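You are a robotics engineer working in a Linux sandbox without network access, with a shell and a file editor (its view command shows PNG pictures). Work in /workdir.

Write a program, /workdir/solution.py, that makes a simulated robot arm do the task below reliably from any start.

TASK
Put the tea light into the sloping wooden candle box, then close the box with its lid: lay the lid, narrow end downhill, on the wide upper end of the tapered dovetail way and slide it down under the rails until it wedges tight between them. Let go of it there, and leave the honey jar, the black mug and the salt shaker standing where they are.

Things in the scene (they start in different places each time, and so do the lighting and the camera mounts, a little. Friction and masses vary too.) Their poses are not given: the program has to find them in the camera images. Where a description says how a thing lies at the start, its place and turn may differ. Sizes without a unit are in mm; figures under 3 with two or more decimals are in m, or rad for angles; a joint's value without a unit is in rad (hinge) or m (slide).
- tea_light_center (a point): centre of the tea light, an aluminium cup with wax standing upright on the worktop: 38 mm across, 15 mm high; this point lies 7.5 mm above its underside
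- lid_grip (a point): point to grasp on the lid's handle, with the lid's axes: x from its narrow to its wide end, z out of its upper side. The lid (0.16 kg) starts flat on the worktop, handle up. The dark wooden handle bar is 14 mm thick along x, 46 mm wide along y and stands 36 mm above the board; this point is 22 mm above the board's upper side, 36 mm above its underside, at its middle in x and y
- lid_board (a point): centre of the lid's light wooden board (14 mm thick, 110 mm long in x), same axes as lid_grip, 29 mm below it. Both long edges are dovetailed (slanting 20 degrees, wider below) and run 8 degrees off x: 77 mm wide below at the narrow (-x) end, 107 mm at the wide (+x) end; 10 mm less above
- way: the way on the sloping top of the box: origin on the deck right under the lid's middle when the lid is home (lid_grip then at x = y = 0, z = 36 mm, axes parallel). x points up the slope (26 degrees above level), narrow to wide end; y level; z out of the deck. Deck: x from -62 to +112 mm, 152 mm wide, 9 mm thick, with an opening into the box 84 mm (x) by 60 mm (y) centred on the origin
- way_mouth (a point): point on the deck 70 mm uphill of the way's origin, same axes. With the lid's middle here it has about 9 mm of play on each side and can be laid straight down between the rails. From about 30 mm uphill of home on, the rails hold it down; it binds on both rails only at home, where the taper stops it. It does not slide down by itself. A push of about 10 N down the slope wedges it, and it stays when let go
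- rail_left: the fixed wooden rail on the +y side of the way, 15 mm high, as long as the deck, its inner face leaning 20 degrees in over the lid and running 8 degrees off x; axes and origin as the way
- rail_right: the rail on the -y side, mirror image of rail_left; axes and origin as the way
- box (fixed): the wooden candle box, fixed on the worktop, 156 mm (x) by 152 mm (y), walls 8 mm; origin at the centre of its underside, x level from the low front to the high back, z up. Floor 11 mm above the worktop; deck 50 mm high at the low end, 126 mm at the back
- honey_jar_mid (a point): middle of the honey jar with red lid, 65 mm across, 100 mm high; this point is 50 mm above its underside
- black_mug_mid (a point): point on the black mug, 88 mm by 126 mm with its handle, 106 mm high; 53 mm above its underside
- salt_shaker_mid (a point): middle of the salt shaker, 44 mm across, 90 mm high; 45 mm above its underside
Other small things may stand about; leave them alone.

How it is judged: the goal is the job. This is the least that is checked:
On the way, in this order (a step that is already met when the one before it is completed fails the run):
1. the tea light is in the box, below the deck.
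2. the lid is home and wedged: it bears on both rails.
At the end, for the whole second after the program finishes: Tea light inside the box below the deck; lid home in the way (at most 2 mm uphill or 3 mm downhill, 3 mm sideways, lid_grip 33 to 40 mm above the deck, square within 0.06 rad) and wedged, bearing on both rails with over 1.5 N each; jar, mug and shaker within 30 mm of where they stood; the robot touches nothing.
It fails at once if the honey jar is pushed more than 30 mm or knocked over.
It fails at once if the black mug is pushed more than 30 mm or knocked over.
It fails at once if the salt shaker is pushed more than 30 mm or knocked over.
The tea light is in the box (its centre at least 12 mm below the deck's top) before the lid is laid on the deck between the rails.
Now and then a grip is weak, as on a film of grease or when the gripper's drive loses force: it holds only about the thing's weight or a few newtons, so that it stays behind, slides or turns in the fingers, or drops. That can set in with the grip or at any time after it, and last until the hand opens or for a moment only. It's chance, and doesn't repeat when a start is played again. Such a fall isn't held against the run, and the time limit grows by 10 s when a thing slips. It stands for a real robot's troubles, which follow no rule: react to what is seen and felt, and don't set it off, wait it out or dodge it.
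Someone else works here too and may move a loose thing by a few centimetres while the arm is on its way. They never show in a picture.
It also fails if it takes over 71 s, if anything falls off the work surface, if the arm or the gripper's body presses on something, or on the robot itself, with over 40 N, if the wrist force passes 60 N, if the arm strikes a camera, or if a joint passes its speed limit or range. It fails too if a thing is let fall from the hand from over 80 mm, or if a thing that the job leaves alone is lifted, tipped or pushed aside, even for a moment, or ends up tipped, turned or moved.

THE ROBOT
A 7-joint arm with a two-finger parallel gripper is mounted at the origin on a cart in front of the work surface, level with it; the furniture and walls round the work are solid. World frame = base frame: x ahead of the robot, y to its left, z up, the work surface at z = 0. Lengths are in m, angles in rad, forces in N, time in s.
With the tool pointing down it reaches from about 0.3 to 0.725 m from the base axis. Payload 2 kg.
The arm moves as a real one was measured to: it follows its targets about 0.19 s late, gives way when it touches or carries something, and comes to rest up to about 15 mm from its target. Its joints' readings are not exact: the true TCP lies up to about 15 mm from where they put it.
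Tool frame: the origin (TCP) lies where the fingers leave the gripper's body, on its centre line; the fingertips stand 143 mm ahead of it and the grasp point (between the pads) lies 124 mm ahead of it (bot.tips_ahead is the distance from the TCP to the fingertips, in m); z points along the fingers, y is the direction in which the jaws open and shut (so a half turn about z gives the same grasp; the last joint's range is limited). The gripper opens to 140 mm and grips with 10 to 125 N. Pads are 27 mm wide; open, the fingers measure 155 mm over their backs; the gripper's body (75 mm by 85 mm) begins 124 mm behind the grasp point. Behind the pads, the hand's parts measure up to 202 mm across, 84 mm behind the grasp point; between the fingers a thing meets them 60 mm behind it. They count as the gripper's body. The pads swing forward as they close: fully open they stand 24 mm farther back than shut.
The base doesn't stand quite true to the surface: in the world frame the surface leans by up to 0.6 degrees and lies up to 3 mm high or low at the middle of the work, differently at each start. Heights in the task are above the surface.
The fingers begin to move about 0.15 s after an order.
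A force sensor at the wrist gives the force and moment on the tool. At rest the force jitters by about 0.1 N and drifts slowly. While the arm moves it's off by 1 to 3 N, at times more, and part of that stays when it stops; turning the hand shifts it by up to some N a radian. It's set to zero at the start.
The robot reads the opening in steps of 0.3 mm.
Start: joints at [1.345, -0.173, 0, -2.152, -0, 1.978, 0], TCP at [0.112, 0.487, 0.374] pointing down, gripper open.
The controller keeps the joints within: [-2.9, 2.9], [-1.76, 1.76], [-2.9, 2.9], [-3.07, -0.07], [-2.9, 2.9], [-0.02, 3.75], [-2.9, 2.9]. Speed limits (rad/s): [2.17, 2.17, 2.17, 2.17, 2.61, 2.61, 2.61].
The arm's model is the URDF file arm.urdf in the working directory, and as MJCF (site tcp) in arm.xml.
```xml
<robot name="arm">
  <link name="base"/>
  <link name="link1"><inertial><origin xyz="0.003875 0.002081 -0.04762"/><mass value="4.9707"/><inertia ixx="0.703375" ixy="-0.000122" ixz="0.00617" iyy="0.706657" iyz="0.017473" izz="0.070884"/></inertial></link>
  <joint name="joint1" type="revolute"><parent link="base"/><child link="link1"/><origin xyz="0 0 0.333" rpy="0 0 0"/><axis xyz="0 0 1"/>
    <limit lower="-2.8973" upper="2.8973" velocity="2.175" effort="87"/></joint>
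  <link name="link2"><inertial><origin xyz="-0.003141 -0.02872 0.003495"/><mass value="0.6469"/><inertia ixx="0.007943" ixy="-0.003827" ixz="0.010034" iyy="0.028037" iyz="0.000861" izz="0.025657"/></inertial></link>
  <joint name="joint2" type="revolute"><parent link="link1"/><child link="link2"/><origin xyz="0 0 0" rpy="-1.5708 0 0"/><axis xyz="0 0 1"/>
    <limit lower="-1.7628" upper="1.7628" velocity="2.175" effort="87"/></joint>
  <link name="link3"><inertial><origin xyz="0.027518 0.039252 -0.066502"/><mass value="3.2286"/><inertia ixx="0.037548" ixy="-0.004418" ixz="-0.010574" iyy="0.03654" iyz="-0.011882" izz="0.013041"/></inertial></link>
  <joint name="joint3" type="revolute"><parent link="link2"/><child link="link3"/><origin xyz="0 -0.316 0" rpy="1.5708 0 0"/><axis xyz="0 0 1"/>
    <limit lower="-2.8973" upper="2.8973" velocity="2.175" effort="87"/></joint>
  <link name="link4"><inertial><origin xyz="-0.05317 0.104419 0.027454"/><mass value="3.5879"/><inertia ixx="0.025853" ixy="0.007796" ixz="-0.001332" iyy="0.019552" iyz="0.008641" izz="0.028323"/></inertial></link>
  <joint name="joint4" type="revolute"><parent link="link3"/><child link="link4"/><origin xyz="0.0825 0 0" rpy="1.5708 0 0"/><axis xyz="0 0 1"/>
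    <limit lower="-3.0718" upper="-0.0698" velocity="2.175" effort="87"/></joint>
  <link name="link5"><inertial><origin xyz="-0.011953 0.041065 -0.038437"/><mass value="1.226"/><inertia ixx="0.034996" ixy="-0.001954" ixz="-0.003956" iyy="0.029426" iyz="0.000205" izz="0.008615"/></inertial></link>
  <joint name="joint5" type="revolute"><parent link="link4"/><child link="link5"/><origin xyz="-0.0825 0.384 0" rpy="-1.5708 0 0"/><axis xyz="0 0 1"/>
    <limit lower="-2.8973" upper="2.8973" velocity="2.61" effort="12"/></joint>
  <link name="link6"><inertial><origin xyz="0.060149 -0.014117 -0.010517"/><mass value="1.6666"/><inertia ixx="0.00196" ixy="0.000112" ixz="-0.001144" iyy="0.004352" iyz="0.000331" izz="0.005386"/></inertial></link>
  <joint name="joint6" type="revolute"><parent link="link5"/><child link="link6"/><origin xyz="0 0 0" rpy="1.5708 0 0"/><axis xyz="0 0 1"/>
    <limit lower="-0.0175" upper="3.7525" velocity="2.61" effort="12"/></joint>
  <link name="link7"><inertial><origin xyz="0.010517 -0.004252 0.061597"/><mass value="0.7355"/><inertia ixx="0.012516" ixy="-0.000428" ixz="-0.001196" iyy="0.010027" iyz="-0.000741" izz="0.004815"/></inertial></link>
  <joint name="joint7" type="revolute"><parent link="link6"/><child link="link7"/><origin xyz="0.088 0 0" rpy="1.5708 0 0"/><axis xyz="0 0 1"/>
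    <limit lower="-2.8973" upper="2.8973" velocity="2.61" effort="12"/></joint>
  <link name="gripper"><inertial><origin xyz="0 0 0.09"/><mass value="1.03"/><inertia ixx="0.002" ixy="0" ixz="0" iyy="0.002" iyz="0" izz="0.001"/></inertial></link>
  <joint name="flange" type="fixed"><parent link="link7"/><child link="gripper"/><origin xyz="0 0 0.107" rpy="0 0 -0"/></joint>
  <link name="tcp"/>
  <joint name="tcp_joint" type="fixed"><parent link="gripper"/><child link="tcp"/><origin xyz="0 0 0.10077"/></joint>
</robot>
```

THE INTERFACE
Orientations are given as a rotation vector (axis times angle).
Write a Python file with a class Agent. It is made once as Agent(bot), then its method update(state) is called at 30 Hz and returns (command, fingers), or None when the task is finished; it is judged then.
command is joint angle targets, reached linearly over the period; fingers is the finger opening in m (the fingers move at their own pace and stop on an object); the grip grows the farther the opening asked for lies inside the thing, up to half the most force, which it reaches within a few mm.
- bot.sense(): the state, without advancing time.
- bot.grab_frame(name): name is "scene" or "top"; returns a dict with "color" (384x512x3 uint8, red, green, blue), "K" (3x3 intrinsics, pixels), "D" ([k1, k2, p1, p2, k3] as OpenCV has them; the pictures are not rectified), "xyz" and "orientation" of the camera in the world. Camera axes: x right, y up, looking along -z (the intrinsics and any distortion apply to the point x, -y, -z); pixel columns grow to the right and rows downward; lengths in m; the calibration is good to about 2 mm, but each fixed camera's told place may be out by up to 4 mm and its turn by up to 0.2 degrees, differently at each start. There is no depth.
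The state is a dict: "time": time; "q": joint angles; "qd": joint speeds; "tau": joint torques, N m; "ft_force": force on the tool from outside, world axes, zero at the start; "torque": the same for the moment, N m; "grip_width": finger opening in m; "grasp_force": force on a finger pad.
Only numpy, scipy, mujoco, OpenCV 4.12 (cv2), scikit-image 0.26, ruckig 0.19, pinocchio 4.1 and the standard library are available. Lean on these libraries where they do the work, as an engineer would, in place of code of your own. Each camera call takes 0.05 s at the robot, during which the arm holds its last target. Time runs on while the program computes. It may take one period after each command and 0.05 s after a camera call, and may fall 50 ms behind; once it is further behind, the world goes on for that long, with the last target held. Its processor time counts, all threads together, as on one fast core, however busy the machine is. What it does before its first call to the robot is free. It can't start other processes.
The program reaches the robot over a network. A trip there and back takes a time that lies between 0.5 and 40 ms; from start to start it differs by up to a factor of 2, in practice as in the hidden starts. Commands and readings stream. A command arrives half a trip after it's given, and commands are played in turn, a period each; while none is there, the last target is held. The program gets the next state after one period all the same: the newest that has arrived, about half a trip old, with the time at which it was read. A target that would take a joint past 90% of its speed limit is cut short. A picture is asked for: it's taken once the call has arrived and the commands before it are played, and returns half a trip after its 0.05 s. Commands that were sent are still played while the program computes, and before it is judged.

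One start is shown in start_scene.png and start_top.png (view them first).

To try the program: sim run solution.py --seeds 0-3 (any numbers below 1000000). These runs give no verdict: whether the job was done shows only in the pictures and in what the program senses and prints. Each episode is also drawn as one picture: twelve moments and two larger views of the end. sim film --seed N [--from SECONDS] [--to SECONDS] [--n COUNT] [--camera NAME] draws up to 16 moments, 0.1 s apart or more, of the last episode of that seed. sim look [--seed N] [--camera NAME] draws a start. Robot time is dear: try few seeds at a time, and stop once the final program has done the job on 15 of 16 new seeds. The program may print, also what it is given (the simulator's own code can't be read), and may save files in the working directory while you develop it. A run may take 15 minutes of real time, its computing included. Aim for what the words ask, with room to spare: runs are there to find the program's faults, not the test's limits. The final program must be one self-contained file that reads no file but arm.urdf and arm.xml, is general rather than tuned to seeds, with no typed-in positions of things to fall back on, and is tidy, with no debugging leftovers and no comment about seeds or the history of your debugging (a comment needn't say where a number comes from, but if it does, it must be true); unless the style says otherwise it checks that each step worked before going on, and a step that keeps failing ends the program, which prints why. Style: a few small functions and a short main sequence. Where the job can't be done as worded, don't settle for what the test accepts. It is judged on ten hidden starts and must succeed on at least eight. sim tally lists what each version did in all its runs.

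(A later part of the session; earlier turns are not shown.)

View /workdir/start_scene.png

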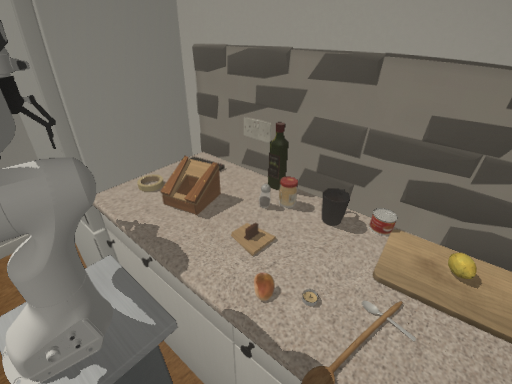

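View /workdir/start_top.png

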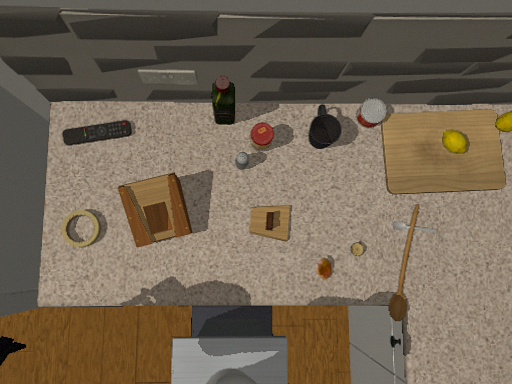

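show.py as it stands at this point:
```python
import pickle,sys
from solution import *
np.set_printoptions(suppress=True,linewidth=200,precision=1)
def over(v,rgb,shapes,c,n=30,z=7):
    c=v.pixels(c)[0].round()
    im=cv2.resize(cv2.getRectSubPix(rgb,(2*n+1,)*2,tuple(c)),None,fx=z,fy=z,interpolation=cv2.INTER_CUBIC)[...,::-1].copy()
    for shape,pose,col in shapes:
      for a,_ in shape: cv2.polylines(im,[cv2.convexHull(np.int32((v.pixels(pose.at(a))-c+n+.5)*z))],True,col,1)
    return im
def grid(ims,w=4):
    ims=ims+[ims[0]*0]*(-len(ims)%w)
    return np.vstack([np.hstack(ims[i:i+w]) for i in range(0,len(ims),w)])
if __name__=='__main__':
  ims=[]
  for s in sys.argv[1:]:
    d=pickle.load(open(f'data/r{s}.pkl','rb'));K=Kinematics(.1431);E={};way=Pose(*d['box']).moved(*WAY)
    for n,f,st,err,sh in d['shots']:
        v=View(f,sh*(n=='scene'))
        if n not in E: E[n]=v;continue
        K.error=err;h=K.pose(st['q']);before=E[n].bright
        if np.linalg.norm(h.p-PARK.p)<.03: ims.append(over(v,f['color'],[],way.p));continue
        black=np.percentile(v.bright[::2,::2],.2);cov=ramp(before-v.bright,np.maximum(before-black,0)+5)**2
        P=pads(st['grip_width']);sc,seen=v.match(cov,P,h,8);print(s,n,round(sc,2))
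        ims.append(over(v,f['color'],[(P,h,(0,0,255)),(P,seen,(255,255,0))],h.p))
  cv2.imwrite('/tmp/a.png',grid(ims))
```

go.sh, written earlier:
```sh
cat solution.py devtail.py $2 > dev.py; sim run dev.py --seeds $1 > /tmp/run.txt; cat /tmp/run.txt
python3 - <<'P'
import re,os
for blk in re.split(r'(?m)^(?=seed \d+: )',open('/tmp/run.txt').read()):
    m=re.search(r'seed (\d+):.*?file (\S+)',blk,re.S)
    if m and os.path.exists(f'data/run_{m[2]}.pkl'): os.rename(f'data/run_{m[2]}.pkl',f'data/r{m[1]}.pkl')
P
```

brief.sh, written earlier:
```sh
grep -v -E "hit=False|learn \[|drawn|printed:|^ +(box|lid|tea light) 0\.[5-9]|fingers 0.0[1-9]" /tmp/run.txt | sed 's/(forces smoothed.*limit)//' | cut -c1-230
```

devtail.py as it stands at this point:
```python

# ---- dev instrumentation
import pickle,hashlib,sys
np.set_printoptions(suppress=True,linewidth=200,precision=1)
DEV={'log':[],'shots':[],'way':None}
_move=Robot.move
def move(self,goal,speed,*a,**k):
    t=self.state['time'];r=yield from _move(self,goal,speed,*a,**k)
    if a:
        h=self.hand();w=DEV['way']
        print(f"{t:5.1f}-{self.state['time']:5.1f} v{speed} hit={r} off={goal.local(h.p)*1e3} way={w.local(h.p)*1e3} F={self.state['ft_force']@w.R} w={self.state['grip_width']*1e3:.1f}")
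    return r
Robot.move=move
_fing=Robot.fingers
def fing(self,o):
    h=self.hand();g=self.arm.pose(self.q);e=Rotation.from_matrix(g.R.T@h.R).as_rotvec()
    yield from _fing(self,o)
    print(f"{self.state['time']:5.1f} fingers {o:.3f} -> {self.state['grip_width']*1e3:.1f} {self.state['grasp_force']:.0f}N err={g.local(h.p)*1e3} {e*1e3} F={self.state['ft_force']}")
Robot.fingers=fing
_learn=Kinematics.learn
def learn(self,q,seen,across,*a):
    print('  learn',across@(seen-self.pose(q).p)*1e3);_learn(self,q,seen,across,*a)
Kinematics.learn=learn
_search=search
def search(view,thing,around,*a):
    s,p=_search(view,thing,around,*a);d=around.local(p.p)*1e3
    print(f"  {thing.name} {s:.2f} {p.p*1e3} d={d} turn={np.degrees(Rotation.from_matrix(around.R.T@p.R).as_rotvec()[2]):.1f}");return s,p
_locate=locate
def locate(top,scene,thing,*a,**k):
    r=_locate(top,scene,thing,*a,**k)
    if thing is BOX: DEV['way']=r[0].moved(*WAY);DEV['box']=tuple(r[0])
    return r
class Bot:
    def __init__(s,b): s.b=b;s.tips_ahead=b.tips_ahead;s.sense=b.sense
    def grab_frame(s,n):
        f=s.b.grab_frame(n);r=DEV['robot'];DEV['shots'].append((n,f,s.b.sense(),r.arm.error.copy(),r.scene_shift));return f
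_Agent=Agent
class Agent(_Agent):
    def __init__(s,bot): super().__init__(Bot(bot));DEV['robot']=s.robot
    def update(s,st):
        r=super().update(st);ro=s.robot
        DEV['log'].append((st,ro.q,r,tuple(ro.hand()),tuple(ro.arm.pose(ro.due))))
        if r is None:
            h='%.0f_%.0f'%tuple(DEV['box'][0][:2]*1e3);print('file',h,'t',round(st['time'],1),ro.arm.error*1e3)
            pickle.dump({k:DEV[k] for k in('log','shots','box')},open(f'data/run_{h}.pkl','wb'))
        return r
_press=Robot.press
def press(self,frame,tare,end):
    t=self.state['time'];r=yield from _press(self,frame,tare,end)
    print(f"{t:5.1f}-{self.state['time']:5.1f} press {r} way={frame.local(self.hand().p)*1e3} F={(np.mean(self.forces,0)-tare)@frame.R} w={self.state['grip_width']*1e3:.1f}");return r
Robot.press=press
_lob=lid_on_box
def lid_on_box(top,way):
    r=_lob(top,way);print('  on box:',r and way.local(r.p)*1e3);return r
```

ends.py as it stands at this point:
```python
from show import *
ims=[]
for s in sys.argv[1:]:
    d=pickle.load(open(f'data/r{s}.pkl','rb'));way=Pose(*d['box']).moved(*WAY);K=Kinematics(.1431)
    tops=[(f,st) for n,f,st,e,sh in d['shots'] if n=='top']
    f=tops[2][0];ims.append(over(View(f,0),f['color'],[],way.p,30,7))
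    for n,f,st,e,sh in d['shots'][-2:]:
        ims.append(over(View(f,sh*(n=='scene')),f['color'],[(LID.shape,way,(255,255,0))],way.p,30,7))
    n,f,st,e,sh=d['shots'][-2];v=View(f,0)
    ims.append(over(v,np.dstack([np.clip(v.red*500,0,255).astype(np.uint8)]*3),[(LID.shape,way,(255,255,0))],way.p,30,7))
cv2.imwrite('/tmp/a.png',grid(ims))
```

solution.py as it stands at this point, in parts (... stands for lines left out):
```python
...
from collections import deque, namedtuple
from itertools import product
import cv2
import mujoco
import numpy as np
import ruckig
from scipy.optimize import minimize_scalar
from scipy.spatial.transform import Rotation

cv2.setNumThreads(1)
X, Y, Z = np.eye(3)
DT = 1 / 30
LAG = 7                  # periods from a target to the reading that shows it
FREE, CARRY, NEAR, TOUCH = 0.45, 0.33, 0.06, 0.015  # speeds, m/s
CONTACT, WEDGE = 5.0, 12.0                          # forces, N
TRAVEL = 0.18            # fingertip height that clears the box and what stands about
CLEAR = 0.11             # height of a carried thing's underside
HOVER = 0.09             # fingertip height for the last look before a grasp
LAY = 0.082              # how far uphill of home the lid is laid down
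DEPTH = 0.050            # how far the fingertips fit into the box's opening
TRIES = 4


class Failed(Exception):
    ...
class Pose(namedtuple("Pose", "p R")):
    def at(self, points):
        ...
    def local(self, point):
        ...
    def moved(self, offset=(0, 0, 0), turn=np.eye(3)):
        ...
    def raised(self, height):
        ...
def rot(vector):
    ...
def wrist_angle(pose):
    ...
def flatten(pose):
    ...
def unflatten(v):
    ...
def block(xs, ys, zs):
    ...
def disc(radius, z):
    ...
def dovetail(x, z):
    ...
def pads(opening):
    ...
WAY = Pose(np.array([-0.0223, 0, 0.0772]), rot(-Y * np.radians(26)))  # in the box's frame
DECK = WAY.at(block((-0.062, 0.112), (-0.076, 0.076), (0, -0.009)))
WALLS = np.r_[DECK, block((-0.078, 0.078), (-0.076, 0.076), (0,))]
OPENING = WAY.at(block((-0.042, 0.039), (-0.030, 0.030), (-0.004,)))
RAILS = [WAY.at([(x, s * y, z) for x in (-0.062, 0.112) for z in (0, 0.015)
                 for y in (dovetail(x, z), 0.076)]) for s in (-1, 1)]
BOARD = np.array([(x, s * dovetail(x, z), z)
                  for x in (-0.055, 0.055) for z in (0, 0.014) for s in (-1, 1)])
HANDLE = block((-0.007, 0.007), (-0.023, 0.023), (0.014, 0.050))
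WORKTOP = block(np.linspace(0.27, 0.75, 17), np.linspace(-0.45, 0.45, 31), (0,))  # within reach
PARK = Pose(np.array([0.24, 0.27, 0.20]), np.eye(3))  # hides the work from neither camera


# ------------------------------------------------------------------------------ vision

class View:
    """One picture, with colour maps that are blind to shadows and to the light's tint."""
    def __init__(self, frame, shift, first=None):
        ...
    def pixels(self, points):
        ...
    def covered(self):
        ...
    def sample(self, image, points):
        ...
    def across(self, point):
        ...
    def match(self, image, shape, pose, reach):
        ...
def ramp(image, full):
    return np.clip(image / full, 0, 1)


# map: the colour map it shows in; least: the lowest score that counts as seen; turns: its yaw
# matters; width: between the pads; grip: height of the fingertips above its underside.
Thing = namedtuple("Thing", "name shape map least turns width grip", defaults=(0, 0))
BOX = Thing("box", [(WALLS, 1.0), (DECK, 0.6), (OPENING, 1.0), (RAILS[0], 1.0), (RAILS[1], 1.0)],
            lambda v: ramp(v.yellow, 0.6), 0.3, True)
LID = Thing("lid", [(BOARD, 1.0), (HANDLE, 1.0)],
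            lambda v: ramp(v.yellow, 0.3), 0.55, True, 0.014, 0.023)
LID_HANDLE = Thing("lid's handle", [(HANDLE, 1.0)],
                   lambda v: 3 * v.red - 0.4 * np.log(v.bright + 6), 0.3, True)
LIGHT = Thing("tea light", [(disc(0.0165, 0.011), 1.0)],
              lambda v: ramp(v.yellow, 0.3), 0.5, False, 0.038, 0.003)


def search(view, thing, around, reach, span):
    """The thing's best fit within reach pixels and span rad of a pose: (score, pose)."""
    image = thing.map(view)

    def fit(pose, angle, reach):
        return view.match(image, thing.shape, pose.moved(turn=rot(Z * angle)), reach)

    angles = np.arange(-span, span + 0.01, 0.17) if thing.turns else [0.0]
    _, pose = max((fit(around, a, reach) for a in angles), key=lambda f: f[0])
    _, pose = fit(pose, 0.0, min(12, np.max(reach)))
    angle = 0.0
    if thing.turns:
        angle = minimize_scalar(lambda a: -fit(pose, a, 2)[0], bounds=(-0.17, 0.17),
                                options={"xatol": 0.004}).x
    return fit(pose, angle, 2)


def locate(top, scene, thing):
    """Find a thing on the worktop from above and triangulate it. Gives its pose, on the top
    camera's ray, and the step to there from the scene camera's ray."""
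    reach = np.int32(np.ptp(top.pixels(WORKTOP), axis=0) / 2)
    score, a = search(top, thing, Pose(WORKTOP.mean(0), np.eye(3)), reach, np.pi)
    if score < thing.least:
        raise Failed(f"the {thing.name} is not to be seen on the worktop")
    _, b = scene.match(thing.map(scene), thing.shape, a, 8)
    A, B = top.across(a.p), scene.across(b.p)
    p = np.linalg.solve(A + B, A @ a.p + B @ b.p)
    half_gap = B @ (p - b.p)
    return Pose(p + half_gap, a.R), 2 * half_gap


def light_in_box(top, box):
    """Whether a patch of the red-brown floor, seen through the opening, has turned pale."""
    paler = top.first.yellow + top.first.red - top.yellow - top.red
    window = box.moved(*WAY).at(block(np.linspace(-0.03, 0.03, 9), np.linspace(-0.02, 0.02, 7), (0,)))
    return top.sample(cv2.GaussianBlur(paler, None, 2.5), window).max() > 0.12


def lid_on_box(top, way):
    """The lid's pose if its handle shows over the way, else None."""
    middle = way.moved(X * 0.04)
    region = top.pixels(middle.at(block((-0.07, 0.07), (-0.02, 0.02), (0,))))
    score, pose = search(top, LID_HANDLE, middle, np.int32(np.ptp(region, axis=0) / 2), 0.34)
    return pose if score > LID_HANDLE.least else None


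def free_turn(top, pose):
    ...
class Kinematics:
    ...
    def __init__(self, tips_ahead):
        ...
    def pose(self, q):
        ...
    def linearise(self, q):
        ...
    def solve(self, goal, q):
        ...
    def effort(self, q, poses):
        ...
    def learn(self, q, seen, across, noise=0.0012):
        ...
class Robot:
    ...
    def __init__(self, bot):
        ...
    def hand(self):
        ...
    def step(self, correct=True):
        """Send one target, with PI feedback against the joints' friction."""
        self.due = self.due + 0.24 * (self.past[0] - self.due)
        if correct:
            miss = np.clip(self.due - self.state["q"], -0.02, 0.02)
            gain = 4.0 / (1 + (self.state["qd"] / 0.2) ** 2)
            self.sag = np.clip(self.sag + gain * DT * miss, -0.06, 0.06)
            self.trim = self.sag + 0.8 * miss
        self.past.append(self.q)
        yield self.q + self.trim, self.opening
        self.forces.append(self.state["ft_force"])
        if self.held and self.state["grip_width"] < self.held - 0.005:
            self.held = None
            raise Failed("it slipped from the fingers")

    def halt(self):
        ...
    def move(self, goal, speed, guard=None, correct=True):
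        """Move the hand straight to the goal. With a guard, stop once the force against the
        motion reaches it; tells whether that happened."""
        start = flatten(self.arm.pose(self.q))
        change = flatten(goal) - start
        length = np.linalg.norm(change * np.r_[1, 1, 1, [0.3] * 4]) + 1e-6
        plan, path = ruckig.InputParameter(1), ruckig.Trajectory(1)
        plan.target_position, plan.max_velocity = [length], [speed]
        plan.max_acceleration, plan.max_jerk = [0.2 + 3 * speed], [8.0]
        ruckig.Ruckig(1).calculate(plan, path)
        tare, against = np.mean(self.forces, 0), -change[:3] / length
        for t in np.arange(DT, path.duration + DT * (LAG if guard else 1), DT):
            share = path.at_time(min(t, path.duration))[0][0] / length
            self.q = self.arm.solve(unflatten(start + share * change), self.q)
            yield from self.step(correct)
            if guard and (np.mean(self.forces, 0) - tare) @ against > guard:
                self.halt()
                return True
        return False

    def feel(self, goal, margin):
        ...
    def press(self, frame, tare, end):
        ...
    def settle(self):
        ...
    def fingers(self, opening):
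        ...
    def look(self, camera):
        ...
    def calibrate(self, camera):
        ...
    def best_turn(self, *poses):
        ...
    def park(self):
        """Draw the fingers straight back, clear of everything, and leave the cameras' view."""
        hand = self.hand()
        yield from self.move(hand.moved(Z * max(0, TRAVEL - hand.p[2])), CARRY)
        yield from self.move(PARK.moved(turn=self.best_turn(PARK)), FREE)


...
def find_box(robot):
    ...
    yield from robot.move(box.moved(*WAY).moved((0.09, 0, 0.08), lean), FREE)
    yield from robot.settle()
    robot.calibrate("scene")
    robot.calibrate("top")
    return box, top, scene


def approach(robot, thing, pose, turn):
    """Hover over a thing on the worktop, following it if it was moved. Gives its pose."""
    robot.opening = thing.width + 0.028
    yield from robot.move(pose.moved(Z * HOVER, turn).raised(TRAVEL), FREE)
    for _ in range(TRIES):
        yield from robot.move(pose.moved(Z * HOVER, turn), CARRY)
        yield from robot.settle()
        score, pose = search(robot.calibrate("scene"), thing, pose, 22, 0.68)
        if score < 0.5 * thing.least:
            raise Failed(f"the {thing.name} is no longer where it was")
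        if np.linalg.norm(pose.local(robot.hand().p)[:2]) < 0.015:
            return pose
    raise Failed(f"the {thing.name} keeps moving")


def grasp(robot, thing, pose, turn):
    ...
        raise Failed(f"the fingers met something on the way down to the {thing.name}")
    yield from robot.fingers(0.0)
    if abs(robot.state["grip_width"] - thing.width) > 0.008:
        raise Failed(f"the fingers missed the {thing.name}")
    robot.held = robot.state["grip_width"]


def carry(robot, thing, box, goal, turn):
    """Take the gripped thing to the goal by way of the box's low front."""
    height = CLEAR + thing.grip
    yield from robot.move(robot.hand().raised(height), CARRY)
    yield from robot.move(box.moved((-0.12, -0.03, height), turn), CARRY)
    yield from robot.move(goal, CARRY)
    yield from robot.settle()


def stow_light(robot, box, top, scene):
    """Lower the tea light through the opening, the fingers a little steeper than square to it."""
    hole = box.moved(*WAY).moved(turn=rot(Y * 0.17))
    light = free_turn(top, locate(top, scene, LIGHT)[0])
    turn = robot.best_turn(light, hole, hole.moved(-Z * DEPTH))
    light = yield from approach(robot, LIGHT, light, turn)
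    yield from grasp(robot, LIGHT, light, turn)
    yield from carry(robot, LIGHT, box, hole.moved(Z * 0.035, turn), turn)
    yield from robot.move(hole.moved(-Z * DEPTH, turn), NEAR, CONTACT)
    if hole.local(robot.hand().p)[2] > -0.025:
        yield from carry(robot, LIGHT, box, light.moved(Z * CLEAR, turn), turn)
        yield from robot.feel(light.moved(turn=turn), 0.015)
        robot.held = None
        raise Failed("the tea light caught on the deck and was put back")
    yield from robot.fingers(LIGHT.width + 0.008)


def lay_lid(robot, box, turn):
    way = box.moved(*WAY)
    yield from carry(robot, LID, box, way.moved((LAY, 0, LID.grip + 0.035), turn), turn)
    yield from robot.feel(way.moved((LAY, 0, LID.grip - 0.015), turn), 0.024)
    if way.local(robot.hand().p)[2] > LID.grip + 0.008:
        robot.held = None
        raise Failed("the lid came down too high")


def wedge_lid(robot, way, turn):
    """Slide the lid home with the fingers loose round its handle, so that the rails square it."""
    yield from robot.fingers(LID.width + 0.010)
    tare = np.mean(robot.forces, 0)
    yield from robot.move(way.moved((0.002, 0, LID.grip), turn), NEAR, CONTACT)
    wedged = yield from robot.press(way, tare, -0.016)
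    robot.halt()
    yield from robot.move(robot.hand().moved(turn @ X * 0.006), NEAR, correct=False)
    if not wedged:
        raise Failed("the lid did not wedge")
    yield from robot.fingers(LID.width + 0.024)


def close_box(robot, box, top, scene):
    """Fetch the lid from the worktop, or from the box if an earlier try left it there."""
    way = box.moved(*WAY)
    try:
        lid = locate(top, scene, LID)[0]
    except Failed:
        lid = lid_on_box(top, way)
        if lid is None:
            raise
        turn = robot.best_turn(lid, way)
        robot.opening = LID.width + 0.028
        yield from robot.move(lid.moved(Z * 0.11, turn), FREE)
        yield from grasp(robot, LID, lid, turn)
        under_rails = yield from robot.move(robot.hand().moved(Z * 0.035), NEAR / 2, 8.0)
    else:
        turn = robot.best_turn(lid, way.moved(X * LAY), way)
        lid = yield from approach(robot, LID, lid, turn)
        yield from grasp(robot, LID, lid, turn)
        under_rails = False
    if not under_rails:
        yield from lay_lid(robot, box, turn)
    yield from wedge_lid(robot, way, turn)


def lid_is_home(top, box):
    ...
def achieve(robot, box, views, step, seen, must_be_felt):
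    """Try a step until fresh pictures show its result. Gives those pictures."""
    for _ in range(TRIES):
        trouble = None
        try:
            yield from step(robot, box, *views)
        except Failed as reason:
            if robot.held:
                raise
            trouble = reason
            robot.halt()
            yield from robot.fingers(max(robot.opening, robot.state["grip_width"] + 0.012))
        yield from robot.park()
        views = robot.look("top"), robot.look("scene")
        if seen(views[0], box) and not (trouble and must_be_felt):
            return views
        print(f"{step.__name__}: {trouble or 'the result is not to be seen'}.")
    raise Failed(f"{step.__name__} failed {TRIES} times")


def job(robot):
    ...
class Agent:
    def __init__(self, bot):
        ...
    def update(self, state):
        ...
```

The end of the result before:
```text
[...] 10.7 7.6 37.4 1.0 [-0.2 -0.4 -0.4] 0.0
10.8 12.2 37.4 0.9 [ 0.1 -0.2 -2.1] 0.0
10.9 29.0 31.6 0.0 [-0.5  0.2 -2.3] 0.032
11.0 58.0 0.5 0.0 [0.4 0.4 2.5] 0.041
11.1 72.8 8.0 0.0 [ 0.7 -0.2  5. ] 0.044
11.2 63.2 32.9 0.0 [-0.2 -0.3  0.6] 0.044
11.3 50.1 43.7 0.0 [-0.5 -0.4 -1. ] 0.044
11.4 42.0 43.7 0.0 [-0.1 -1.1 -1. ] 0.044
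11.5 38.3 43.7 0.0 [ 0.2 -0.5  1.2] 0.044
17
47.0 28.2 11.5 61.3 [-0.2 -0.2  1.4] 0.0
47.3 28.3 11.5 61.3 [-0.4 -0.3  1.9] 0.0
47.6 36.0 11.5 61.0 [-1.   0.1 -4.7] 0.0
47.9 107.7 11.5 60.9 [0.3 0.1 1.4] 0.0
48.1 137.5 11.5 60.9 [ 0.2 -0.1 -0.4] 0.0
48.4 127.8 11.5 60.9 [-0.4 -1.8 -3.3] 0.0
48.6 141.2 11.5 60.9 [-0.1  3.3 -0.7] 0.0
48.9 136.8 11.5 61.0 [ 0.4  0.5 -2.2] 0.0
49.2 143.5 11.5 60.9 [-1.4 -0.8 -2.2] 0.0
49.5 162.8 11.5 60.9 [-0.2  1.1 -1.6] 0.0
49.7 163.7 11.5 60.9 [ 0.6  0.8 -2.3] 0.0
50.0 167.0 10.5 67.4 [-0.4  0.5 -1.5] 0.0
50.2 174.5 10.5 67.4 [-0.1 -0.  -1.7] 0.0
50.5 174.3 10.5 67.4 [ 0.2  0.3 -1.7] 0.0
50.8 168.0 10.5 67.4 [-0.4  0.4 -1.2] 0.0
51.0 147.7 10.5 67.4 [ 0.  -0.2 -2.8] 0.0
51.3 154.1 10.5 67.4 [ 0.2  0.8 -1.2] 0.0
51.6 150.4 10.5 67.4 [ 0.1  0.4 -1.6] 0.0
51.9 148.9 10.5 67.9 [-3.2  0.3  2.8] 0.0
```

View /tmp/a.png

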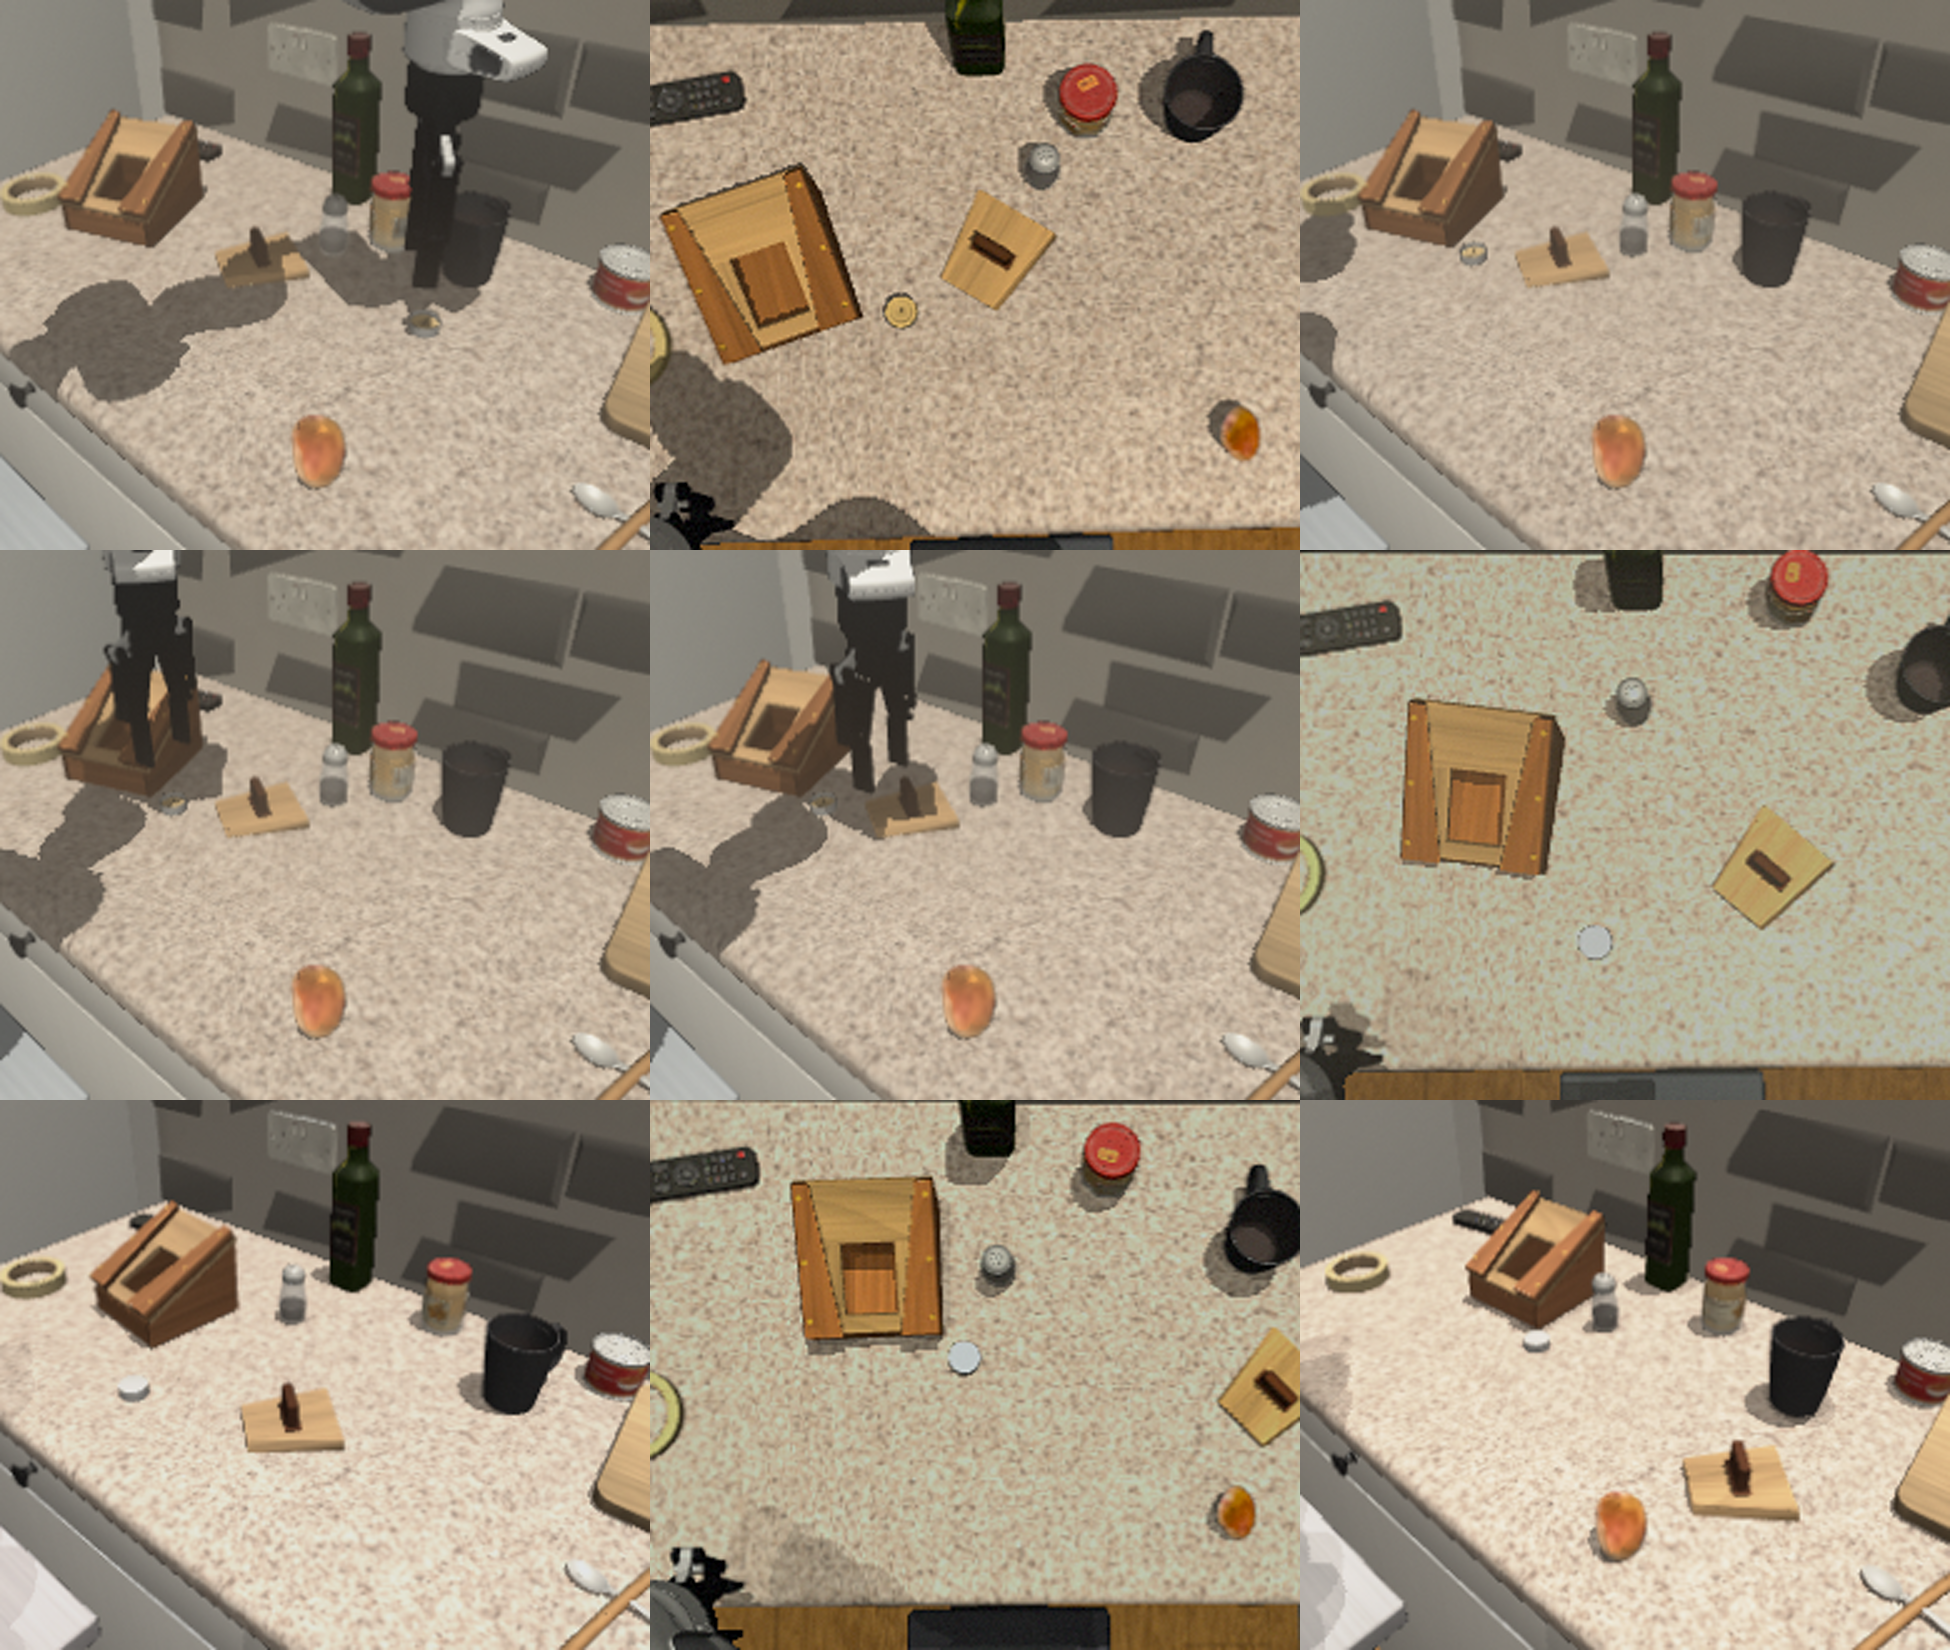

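```bash
cd /workdir; python3 - <<'E'
s=open('solution.py').read()
s=s.replace('''0.5, False, 0.038, 0.003)
''','''0.5, False, 0.038, 0.003)
UPSET_LIGHT = LIGHT._replace(  # after a fall: bare aluminium where none was before
    name="upset tea light", shape=[(np.r_[disc(0.019, 0), disc(0.019, 0.015)], 1.0)], least=0.35,
    map=lambda v: ramp(np.minimum(v.first.yellow, 0) - v.yellow, 0.12) * (1 - v.covered()))
''')
s=s.replace('''    score, a = search(top, thing, Pose(WORKTOP.mean(0), np.eye(3)), reach, np.pi)
    if score < thing.least:
        raise Failed(f"the {thing.name} is not to be seen on the worktop")
    _, b = scene.match(thing.map(scene), thing.shape, a, 8)
''','''    score, a = search(top, thing.map(top), thing, Pose(WORKTOP.mean(0), np.eye(3)), reach, np.pi)
    side_score, b = scene.match(thing.map(scene), thing.shape, a, 6)
    if score < thing.least or side_score < 0.1:
        raise Failed(f"the {thing.name} is not to be seen on the worktop")
''')
s=s.replace('''def search(view, thing, around, reach, span):
    """The thing's best fit within reach pixels and span rad of a pose: (score, pose)."""
    image = thing.map(view)

''','''def search(view, image, thing, around, reach, span):
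    """The thing's best fit in a map, within reach pixels and span rad of a pose: (score, pose)."""
''')
s=s.replace("    score, pose = search(top, LID_HANDLE, middle, np.int32(np.ptp(region, axis=0) / 2), 0.34)",
"    reach = np.int32(np.ptp(region, axis=0) / 2)\n    score, pose = search(top, LID_HANDLE.map(top), LID_HANDLE, middle, reach, 0.34)")
s=s.replace('''def light_in_box(''','''def refind(view, before, thing, pose):
    """Where a thing is now that lay at the pose in the same camera's earlier picture."""
    others = thing.map(before)
    usual, _ = before.match(others, thing.shape, pose, 2)
    outline = before.pixels(pose.at(np.vstack([corners for corners, _ in thing.shape])))
    own = cv2.fillConvexPoly(np.zeros_like(others), cv2.convexHull(np.int32(outline.round())), 1)
    others *= 1 - cv2.dilate(own, np.ones((5, 5)))
    score, pose = search(view, ramp(thing.map(view) - others, 1), thing, pose, 28, 0.68)
    if score < 0.5 * usual:
        raise Failed(f"the {thing.name} is no longer where it was")
    return pose


def light_in_box(''')
a=s.index('def approach(');b=s.index('def carry(')
s=s[:a]+'''def approach(robot, thing, pose, turn, scene):
    """Hover over a thing on the worktop, following it if it was moved. Gives its pose."""
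    robot.opening, latest = thing.width + 0.028, pose
    yield from robot.move(pose.moved(turn=turn).raised(TRAVEL), FREE)
    for _ in range(TRIES):
        yield from robot.move(latest.moved(Z * HOVER, turn), CARRY)
        yield from robot.settle()
        latest = refind(robot.calibrate("scene"), scene, thing, pose)
        if np.linalg.norm(latest.local(robot.hand().p)[:2]) < 0.015:
            return latest
    raise Failed(f"the {thing.name} keeps moving")


def grasp(robot, thing, pose, turn):
    """Come down round the thing and grip it, again if the grip feels weak."""
    yield from robot.move(pose.moved(Z * (thing.grip + 0.045), turn), CARRY)
    yield from robot.feel(pose.moved(Z * thing.grip, turn), 0.006)
    yield from robot.settle()
    if pose.local(robot.hand().p)[2] > thing.grip + 0.007:
        raise Failed(f"the fingers met something on the way down to the {thing.name}")
    for _ in range(TRIES):
        yield from robot.fingers(0.0)
        if not 0.008 < robot.state["grip_width"] < thing.width + 0.006:
            raise Failed(f"the fingers missed the {thing.name}")
        if robot.state["grasp_force"] > FIRM:
            robot.held = robot.state["grip_width"]
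            return
        yield from robot.fingers(thing.width + 0.028)
    raise Failed(f"the grip on the {thing.name} stays weak")


'''+s[b:]
s=s.replace("CONTACT, WEDGE = 5.0, 12.0            ","CONTACT, WEDGE, FIRM = 5.0, 12.0, 35.0")
s=s.replace("robot.hand().raised(height), CARRY)","robot.hand().raised(height), CARRY / 2)")
s=s.replace('''    light = free_turn(top, locate(top, scene, LIGHT)[0])
''','''    try:
        thing, (light, _) = LIGHT, locate(top, scene, LIGHT)
    except Failed:
        thing, (light, _) = UPSET_LIGHT, locate(top, scene, UPSET_LIGHT)
    light = free_turn(top, light)
''')
s=s.replace("approach(robot, LIGHT, light, turn)","approach(robot, thing, light, turn, scene)")
s=s.replace("approach(robot, LID, lid, turn)","approach(robot, LID, lid, turn, scene)")
s=s.replace('''    if way.local(robot.hand().p)[2] > LID.grip + 0.008:
        robot.held = None
        raise Failed("the lid came down too high")
''','')
s=s.replace('''    tare = np.mean(robot.forces, 0)
    yield from robot.move(way.moved((0.002''','''    start = way.moved((way.local(robot.hand().p)[0], 0, LID.grip), turn)
    if (yield from robot.move(start, NEAR / 2, CONTACT)):
        raise Failed("the lid is not down between the rails")
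    tare = np.mean(robot.forces, 0)
    yield from robot.move(way.moved((0.002''')
s=s.replace('''            trouble = reason
            robot.halt()
''','''            trouble = reason
''')
s=s.replace("[0.2 + 3 * speed], [8.0]","[0.2 + 2 * speed], [6.0]").replace("0.8 * miss","0.6 * miss")
s=s.replace("[0.24, 0.27, 0.20]","[0.21, 0.29, 0.20]").replace("CLEAR = 0.11 ","CLEAR = 0.115")
s=s.replace('''        hand = self.hand()
        yield from self.move(hand.moved(Z * max''','''        hand = self.hand()
        yield from self.move(hand.moved(Z * max''')
open('solution.py','w').write(s)
s=open('devtail.py').read()
s=s.replace("def search(view,thing,around,*a):\n    s,p=_search(view,thing,around,*a)","def search(view,im,thing,around,*a):\n    s,p=_search(view,im,thing,around,*a)")
open('devtail.py','w').write(s)
E
cat > t8.py <<'E'
from show import *
import glob,solution
_s=solution.search
def S(*a):
    r=_s(*a);print(f'[{a[2].name[:5]} {r[0]:.2f}]',end=' ');return r
solution.search=S
for s in [0,1,2,3,6,7,8,9,10,11,12,13,14,15,16,17,18,19,20]:
    d=pickle.load(open(f'data/r{s}.pkl','rb'));box=Pose(*d['box']);K=Kinematics(.1431);F={};V=[]
    for n,f,st,e,sh in d['shots']:
        v=View(f,sh*(n=='scene'),F.get(n));F[n]=v.first;K.error=e;V.append((n,v,K.pose(st['q']),st))
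    print('\n',s,end=' ');cur=None;i=0
    while i<len(V) and i<16:
        n,v,h,st=V[i]
        if n=='top' and i+1<len(V) and (i==0 or h.p[0]<.3):
            top,scene=v,V[i+1][1];i+=2
            paler=top.first.yellow + top.first.red - top.yellow - top.red
            w=box.moved(*WAY).at(block(np.linspace(-0.03, 0.03, 9), np.linspace(-0.02, 0.02, 7), (0,)))
            print('| in %.2f'%top.sample(cv2.GaussianBlur(paler, None, 2.5), w).max(),end=' ');cur={}
            for th in (LIGHT,UPSET_LIGHT,LID):
                try: cur[th.name]=locate(top,scene,th)[0]
                except Failed: pass
            if UPSET_LIGHT.name in cur: print('UPSET',cur[UPSET_LIGHT.name].p*1e3,end=' ')
            continue
        if h.R[2,2]>.98 and n=='scene':
            th=LIGHT if st['grip_width']>.055 else LID
            if th.name in cur:
              try: print((refind(v,scene,th,cur[th.name]).p-cur[th.name].p)[:2]*1e3,end=' ')
              except Failed: print('LOST',end=' ')
        i+=1
E
python3 t8.py
```

```text

 0 | in -0.00 [tea l 0.72] [upset 0.00] [lid 0.78] [tea l 0.45] [0. 0.] | in 0.60 [tea l 0.43] [upset 0.22] [lid 0.78] [lid 0.41] [0. 0.] | in 0.46 [tea l 0.43] [upset 0.24] [lid 0.41] 
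 1 | in 0.00 [tea l 0.72] [upset 0.00] [lid 0.81] [tea l 0.50] [0. 0.] [lid 0.59] [0. 0.] 
 2 | in 0.00 [tea l 0.76] [upset 0.00] [lid 0.83] [tea l 0.50] [15.4 -9. ] [tea l 0.53] [15.9 -9.6] | in 0.59 [tea l 0.37] [upset 0.24] [lid 0.83] [lid 0.61] [0. 0.] | in 0.42 [tea l 0.37] [upset 0.16] [lid 0.42] 
 3 | in 0.00 [tea l 0.72] [upset 0.00] [lid 0.81] [tea l 0.42] [-11.4  22.1] [tea l 0.42] [-11.4  22.1] | in 0.55 [tea l 0.42] [upset 0.19] [lid 0.81] [lid 0.52] [-0.5  0.5] | in 0.46 [tea l 0.42] [upset 0.19] [lid 0.39] 
 6 | in -0.00 [tea l 0.74] [upset 0.00] [lid 0.79] [tea l 0.51] [-1.4  0.6] [lid 0.53] [-0.9 -0.9] 
 7 | in 0.00 [tea l 0.68] [upset 0.00] [lid 0.81] [tea l 0.39] [0. 0.] | in 0.65 [tea l 0.37] [upset 0.21] [lid 0.81] [lid 0.58] [-0.7  1. ] | in 0.48 [tea l 0.37] [upset 0.17] [lid 0.40] 
 8 | in -0.00 [tea l 0.69] [upset 0.00] [lid 0.78] [tea l 0.18] LOST | in 0.04 [tea l 0.70] [upset 0.21] [lid 0.78] [tea l 0.41] [-0.6 -0.3] | in 0.84 [tea l 0.36] [upset 0.19] [lid 0.78] [lid 0.48] [0. 0.] | in 0.80 [tea l 0.36] [upset 0.18] [lid 0.39] 
 9 | in -0.00 [tea l 0.72] [upset 0.00] [lid 0.78] [tea l 0.62] [-17.3 -12.4] [tea l 0.51] [-17.3 -12.4] [lid 0.60] [-0.  0.] 
 10 | in 0.00 [tea l 0.76] [upset 0.00] [lid 0.79] [tea l 0.38] [ 0.4 -0.5] | in 0.49 [tea l 0.36] [upset 0.22] [lid 0.80] [lid 0.48] [ 2.5 -1.1] | in 0.35 [tea l 0.36] [upset 0.24] [lid 0.40] 
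 11 | in -0.00 [tea l 0.74] [upset 0.00] [lid 0.83] [tea l 0.57] [0.3 0.9] | in 0.59 [tea l 0.44] [upset 0.23] [lid 0.83] [lid 0.61] [0.5 1.4] | in 0.42 [tea l 0.43] [upset 0.25] [lid 0.33] 
 12 | in 0.00 [tea l 0.70] [upset 0.00] [lid 0.83] [tea l 0.51] [1.5 0.3] [lid 0.55] [ 0.5 -0.6] 
 13 | in 0.00 [tea l 0.73] [upset 0.00] [lid 0.85] [tea l 0.48] [-18.1 -26.3] [tea l 0.43] [-17.3 -25.4] | in 0.48 [tea l 0.43] [upset 0.20] [lid 0.85] [lid 0.63] [0. 0.] | in 0.34 [tea l 0.42] [upset 0.22] [lid 0.38] 
 14 | in -0.00 [tea l 0.75] [upset 0.00] [lid 0.82] [tea l 0.30] [-0.5 -1.2] | in 0.02 [tea l 0.71] [upset 0.15] [lid 0.82] [tea l 0.31] [ 0. -0.] [tea l 0.28] [-1.  -1.2] [tea l 0.30] [-0.5 -1.9] [tea l 0.27] [-1.  -1.2] | in 0.01 [tea l 0.71] [upset 0.16] [lid 0.82] [tea l 0.30] [ 0. -0.] [tea l 0.28] [-1.  -1.2] [tea l 0.27] [ 0.6 -0.7] 
 15 | in -0.00 [tea l 0.69] [upset 0.00] [lid 0.75] [tea l 0.59] [-1.2 -0. ] | in 0.01 [tea l 0.34] [upset 0.73] [lid 0.75] UPSET [372.6  67.5  -3.9] | in 0.01 [tea l 0.34] [upset 0.72] [lid 0.74] UPSET [372.6  67.5  -3. ] | in 0.00 [tea l 0.34] [upset 0.72] [lid 0.75] UPSET [372.6  67.5  -3. ] | in 0.01 [tea l 0.34] [upset 0.72] [lid 0.75] UPSET [372.6  67.5  -3. ] 
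 16 | in 0.00 [tea l 0.72] [upset 0.00] [lid 0.82] [tea l 0.53] [19.6 -4. ] [tea l 0.50] [19.1 -3.4] | in 0.01 [tea l 0.41] [upset 0.80] [lid 0.82] UPSET [515.   44.5   7.1] | in 0.03 [tea l 0.41] [upset 0.79] [lid 0.82] UPSET [515.   44.5   7.1] | in 0.02 [tea l 0.42] [upset 0.80] [lid 0.82] UPSET [515.   44.5   7.1] | in 0.02 [tea l 0.42] [upset 0.80] [lid 0.82] UPSET [515.   44.5   7.1] 
 17 | in 0.00 [tea l 0.74] [upset 0.00] [lid 0.80] [tea l 0.47] [ 0.4 -0.5] | in 0.02 [tea l 0.73] [upset 0.24] [lid 0.80] [tea l 0.47] [1.2 0. ] | in 0.42 [tea l 0.43] [upset 0.23] [lid 0.80] [lid 0.60] [ 0.5 -0.6] | in 0.41 [tea l 0.42] [upset 0.22] [lid 0.78] [lid 0.53] [ 0.5 -0.7] | in 0.35 [tea l 0.43] [upset 0.24] [lid 0.41] 
 18 | in -0.00 [tea l 0.77] [upset 0.00] [lid 0.81] [tea l 0.27] [33.1 16.3] [tea l 0.36] [31.4 15.5] | in 0.61 [tea l 0.43] [upset 0.14] [lid 0.81] [lid 0.41] [-1. -1.] | in 0.61 [tea l 0.43] [upset 0.15] [lid 0.81] [lid 0.41] [-1.5 -0.3] | in 0.54 [tea l 0.43] [upset 0.15] [lid 0.43] 
 19 | in -0.00 [tea l 0.72] [upset 0.00] [lid 0.79] [tea l 0.56] [ 1.8 -1. ] | in 0.55 [tea l 0.37] [upset 0.17] [lid 0.79] [lid 0.64] [0. 0.] | in 0.55 [tea l 0.37] [upset 0.19] [lid 0.77] [lid 0.63] [-0.  0.] | in 0.43 [tea l 0.36] [upset 0.17] [lid 0.43] | in 0.44 [tea l 0.37] [upset 0.19] [lid 0.43] | in 0.43 [tea l 0.37] [upset 0.19] [lid 0.43] 
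 20 | in 0.00 [tea l 0.66] [upset 0.00] [lid 0.83] [tea l 0.52] [-22.2  16.7] [tea l 0.52] [-22.2  16.7] | in 0.53 [tea l 0.34] [upset 0.15] [lid 0.82] [lid 0.59] [-0.5  0.6] | in 0.38 [tea l 0.37] [upset 0.19] [lid 0.37] | in 0.39 [tea l 0.36] [upset 0.13] [lid 0.36]
```

```bash
cd /workdir; sed -i 's/0.3), 0.55, True, 0.014/0.3), 0.58, True, 0.014/; s/0.3), 0.5, False/0.3), 0.55, False/; s/max() > 0.12/max() > 0.2/' solution.py
(cat drop.py; echo "WHEN={'tea':lambda h,l:abs(l[1])<.04 and l[0]>-.05}") > d4.py
(cat drop.py; echo "WHEN={'lid':lambda h,l:abs(l[1])<.06}") > d5.py
bash go.sh 14-16 d1.py >/dev/null; bash brief.sh|grep -v -e "fingers 0" -e handle;  bash go.sh 21-22 d4.py >/dev/null; bash brief.sh|grep -v -e "fingers 0" -e handle; bash go.sh 23-24 d5.py >/dev/null; bash brief.sh|grep -v -e "fingers 0"; grep drawn /tmp/run.txt
```

```text
seed 14: ran (54.23 s, 0.36 s of it while the program computed)
  peaks : {'wrist_N': 13.07, 'joint_speed': 0.56}
      tea light 0.29 [ 573.4 -235.6    0.5] d=[-1.2 -1.3  0. ] turn=0.0
    DROP tea 12.7 [508.4  -8.8 124.5] [ -53.2 -246.    77.5]
    stow_light: it slipped from the fingers.
      tea light 0.30 [477.5 110.7   1.4] d=[-1.6 -0.2 -0. ] turn=0.0
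      lid 0.48 [547.   13.1   1.1] d=[-0.  0. -0.] turn=-0.2
     44.2- 45.0 v0.015 hit=True off=[ 1.4  0.2 15.8] way=[80.6 -0.2 23.8] F=[-0.2  0.4  1.8] w=11.5
     47.7- 49.8 press True way=[-7.6 -0.3 21.1] F=[12.1 -0.5 -1.3] w=24.1
      on box: [ 0.1 -1.4 -0. ]
    The tea light is in the box and the lid is wedged home.
    file 527_258 t 52.7 [ -1.    3.2   0.7  -4.7   8.  -10.1  -0.   -3.4   4.4   1.5]
seed 15: ran (54.57 s, 0.33 s of it while the program computed)
  peaks : {'wrist_N': 11.31, 'joint_speed': 0.74}
    DROP tea 13.0 [415.8 -45.4 117.3] [ -43.7 -247.6   65.5]
    stow_light: it slipped from the fingers.
      tea light 0.34 [ 505.2 -124.5    0. ] d=[  -4.8 -124.5    0. ] turn=0.0
      upset tea light 0.71 [371.7  53.9   0. ] d=[-138.3   53.9    0. ] turn=0.0
      upset tea light 0.39 [371.3  54.8  -4. ] d=[-0.3  0.8 -0. ] turn=0.0
     44.4- 45.6 v0.015 hit=True off=[ 1.  -0.4 11.5] way=[83.  -0.4 19.5] F=[-1.  -0.4  1.3] w=11.5
     48.4- 50.2 press True way=[-5.3 -1.2 21.8] F=[12.1 -0.7  0.3] w=24.1
      on box: [ 2.  -1.7  0. ]
    The tea light is in the box and the lid is wedged home.
    file 537_189 t 53.1 [ -0.5   1.8  -3.2  -4.1   0.5 -13.4   0.   -1.3   4.2  -0.8]
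seed 16: ran (58.2 s, 0.33 s of it while the program computed)
  peaks : {'wrist_N': 11.97, 'joint_speed': 0.59}; upsets: ['tea_light was moved 20 mm at 4.7 s']
    DROP tea 15.6 [ 570.4 -100.6  121.9] [ -15.8 -247.    48.5]
    stow_light: it slipped from the fingers.
      tea light 0.42 [ 323.1 -270.7    0. ] d=[-186.9 -270.7    0. ] turn=0.0
      upset tea light 0.81 [514.4  41.8   0. ] d=[ 4.4 41.8  0. ] turn=0.0
      upset tea light 0.35 [514.2  40.9   5.9] d=[ 0.9  0.  -0. ] turn=0.0
     47.8- 48.9 v0.015 hit=True off=[ 1.3 -0.1 13.7] way=[80.7  0.1 21.7] F=[-2.1  0.4  3.6] w=11.5
     51.6- 53.6 press True way=[-5.5  0.9 21.5] F=[12.  -0.3 -0.9] w=24.1
      on box: [ 0.8 -1.3 -0. ]
    The tea light is in the box and the lid is wedged home.
    file 617_149 t 56.7 [ -3.2  -0.7  -1.6  -8.6   5.2 -12.7  -0.   -0.7   0.6   4.3]
3 run
seed 21: ran (42.02 s, 0.31 s of it while the program computed)
  peaks : {'wrist_N': 11.26, 'joint_speed': 0.64}
    DROP tea 14.3 [540.7 131.4 127.5] [-50.  -29.1  72.5]
     31.5- 32.8 v0.015 hit=True off=[-1.7  0.3 11. ] way=[80.3  0.3 19. ] F=[-1.7 -0.3  3.4] w=12.0
     35.6- 37.4 press True way=[-4.7  0.3 21.8] F=[12.1 -0.8 -0. ] w=24.1
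      on box: [ 2. -1.  0.]
    The tea light is in the box and the lid is wedged home.
    file 642_150 t 40.5 [ -1.8  -1.1  -1.5  -1.6   2.9 -12.6  -0.    0.5   5.5   2.1]
seed 22: ran (40.38 s, 0.33 s of it while the program computed)
  peaks : {'wrist_N': 12.8, 'joint_speed': 0.68}
      tea light 0.42 [ 457.4 -280.3   -2.4] d=[0.  0.7 0. ] turn=0.0
    DROP tea 13.9 [394.2 163.5 115.4] [-47.7 -26.   70. ]
      lid 0.37 [531.1 -75.6  -3. ] d=[-0.3 -1.6  0. ] turn=0.5
     30.8- 31.6 v0.015 hit=True off=[-2.   0.4 14.9] way=[80.   0.4 22.9] F=[-3.6 -1.  13.9] w=11.5
     34.3- 36.1 press True way=[-5.1  0.3 22.2] F=[12.2 -0.1 -2.1] w=24.1
      on box: [ 1.7 -1.8 -0. ]
    The tea light is in the box and the lid is wedged home.
    file 483_209 t 38.9 [ -3.2   4.7  -1.1  -4.5   5.  -10.7  -0.   -0.3   1.8  -0.7]
2 run
seed 23: ran (56.31 s, 0.41 s of it while the program computed)
  peaks : {'wrist_N': 11.61, 'joint_speed': 0.69}; upsets: ['tea_light was moved 27 mm at 2.2 s']
      tea light 0.34 [578.6  19.4   4.2] d=[ 0.8 28.8  0. ] turn=0.0
      tea light 0.34 [578.6  19.4   4.2] d=[ 0.8 28.8  0. ] turn=0.0
    DROP lid 32.5 [436.2 129.8 144.6] [-59.4 -58.5  98.8]
      lid's handle 0.43 [524.7 172.4  75.8] d=[-53.7  -8.   -0. ] turn=0.7
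      on box: [-13.7  -8.   -0. ]
    close_box: it slipped from the fingers.
      lid 0.47 [404.  166.    2.5] d=[-0.5  0.8 -0. ] turn=1.1
     46.2- 47.3 v0.015 hit=True off=[-0.3  0.2 14.6] way=[81.7  0.2 22.6] F=[-2.  -0.7  5. ] w=11.5
     49.9- 51.9 press True way=[-6.2 -0.5 21.5] F=[12.  -0.8  0.1] w=24.1
      lid's handle 1.00 [538.2 178.4  82.1] d=[-39.4  -0.8   0. ] turn=0.5
      on box: [ 0.6 -0.8  0. ]
    The tea light is in the box and the lid is wedged home.
    file 560_177 t 54.8 [ -1.8   1.8  -0.4  -1.1   6.3 -14.5   0.   -0.4  -0.3   0.3]
seed 24: ran (58.2 s, 0.42 s of it while the program computed)
  peaks : {'wrist_N': 11.03, 'joint_speed': 0.6}; upsets: ['tea_light was moved 35 mm at 4.3 s']
    DROP lid 34.5 [412.5 165.7 137.2] [-64.  -59.5  98.8]
      lid's handle 0.52 [538.8 237.5  92.8] d=[-2.7 -4.2  0. ] turn=-1.3
      on box: [37.3 -4.2  0. ]
    close_box: it slipped from the fingers.
     47.9- 49.2 v0.015 hit=True off=[-0.9  0.2 12.4] way=[81.1  0.2 20.4] F=[-2.5 -0.5  3.8] w=11.8
     51.9- 53.8 press True way=[-6.1 -0.6 21.6] F=[12.   0.5 -1.8] w=24.1
      lid's handle 1.22 [506.2 236.1  76.9] d=[-38.9  -1.5  -0. ] turn=-0.6
      on box: [ 1.1 -1.5 -0. ]
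    The tea light is in the box and the lid is wedged home.
    file 527_240 t 56.7 [  2.3   4.4  -0.1  -4.3   6.3 -15.7  -0.   -3.    5.8  -2.2]
2 run
seed 23 drawn, picture: /workdir/pics/film_60_23.png
seed 24 drawn, picture: /workdir/pics/film_60_24.png
```

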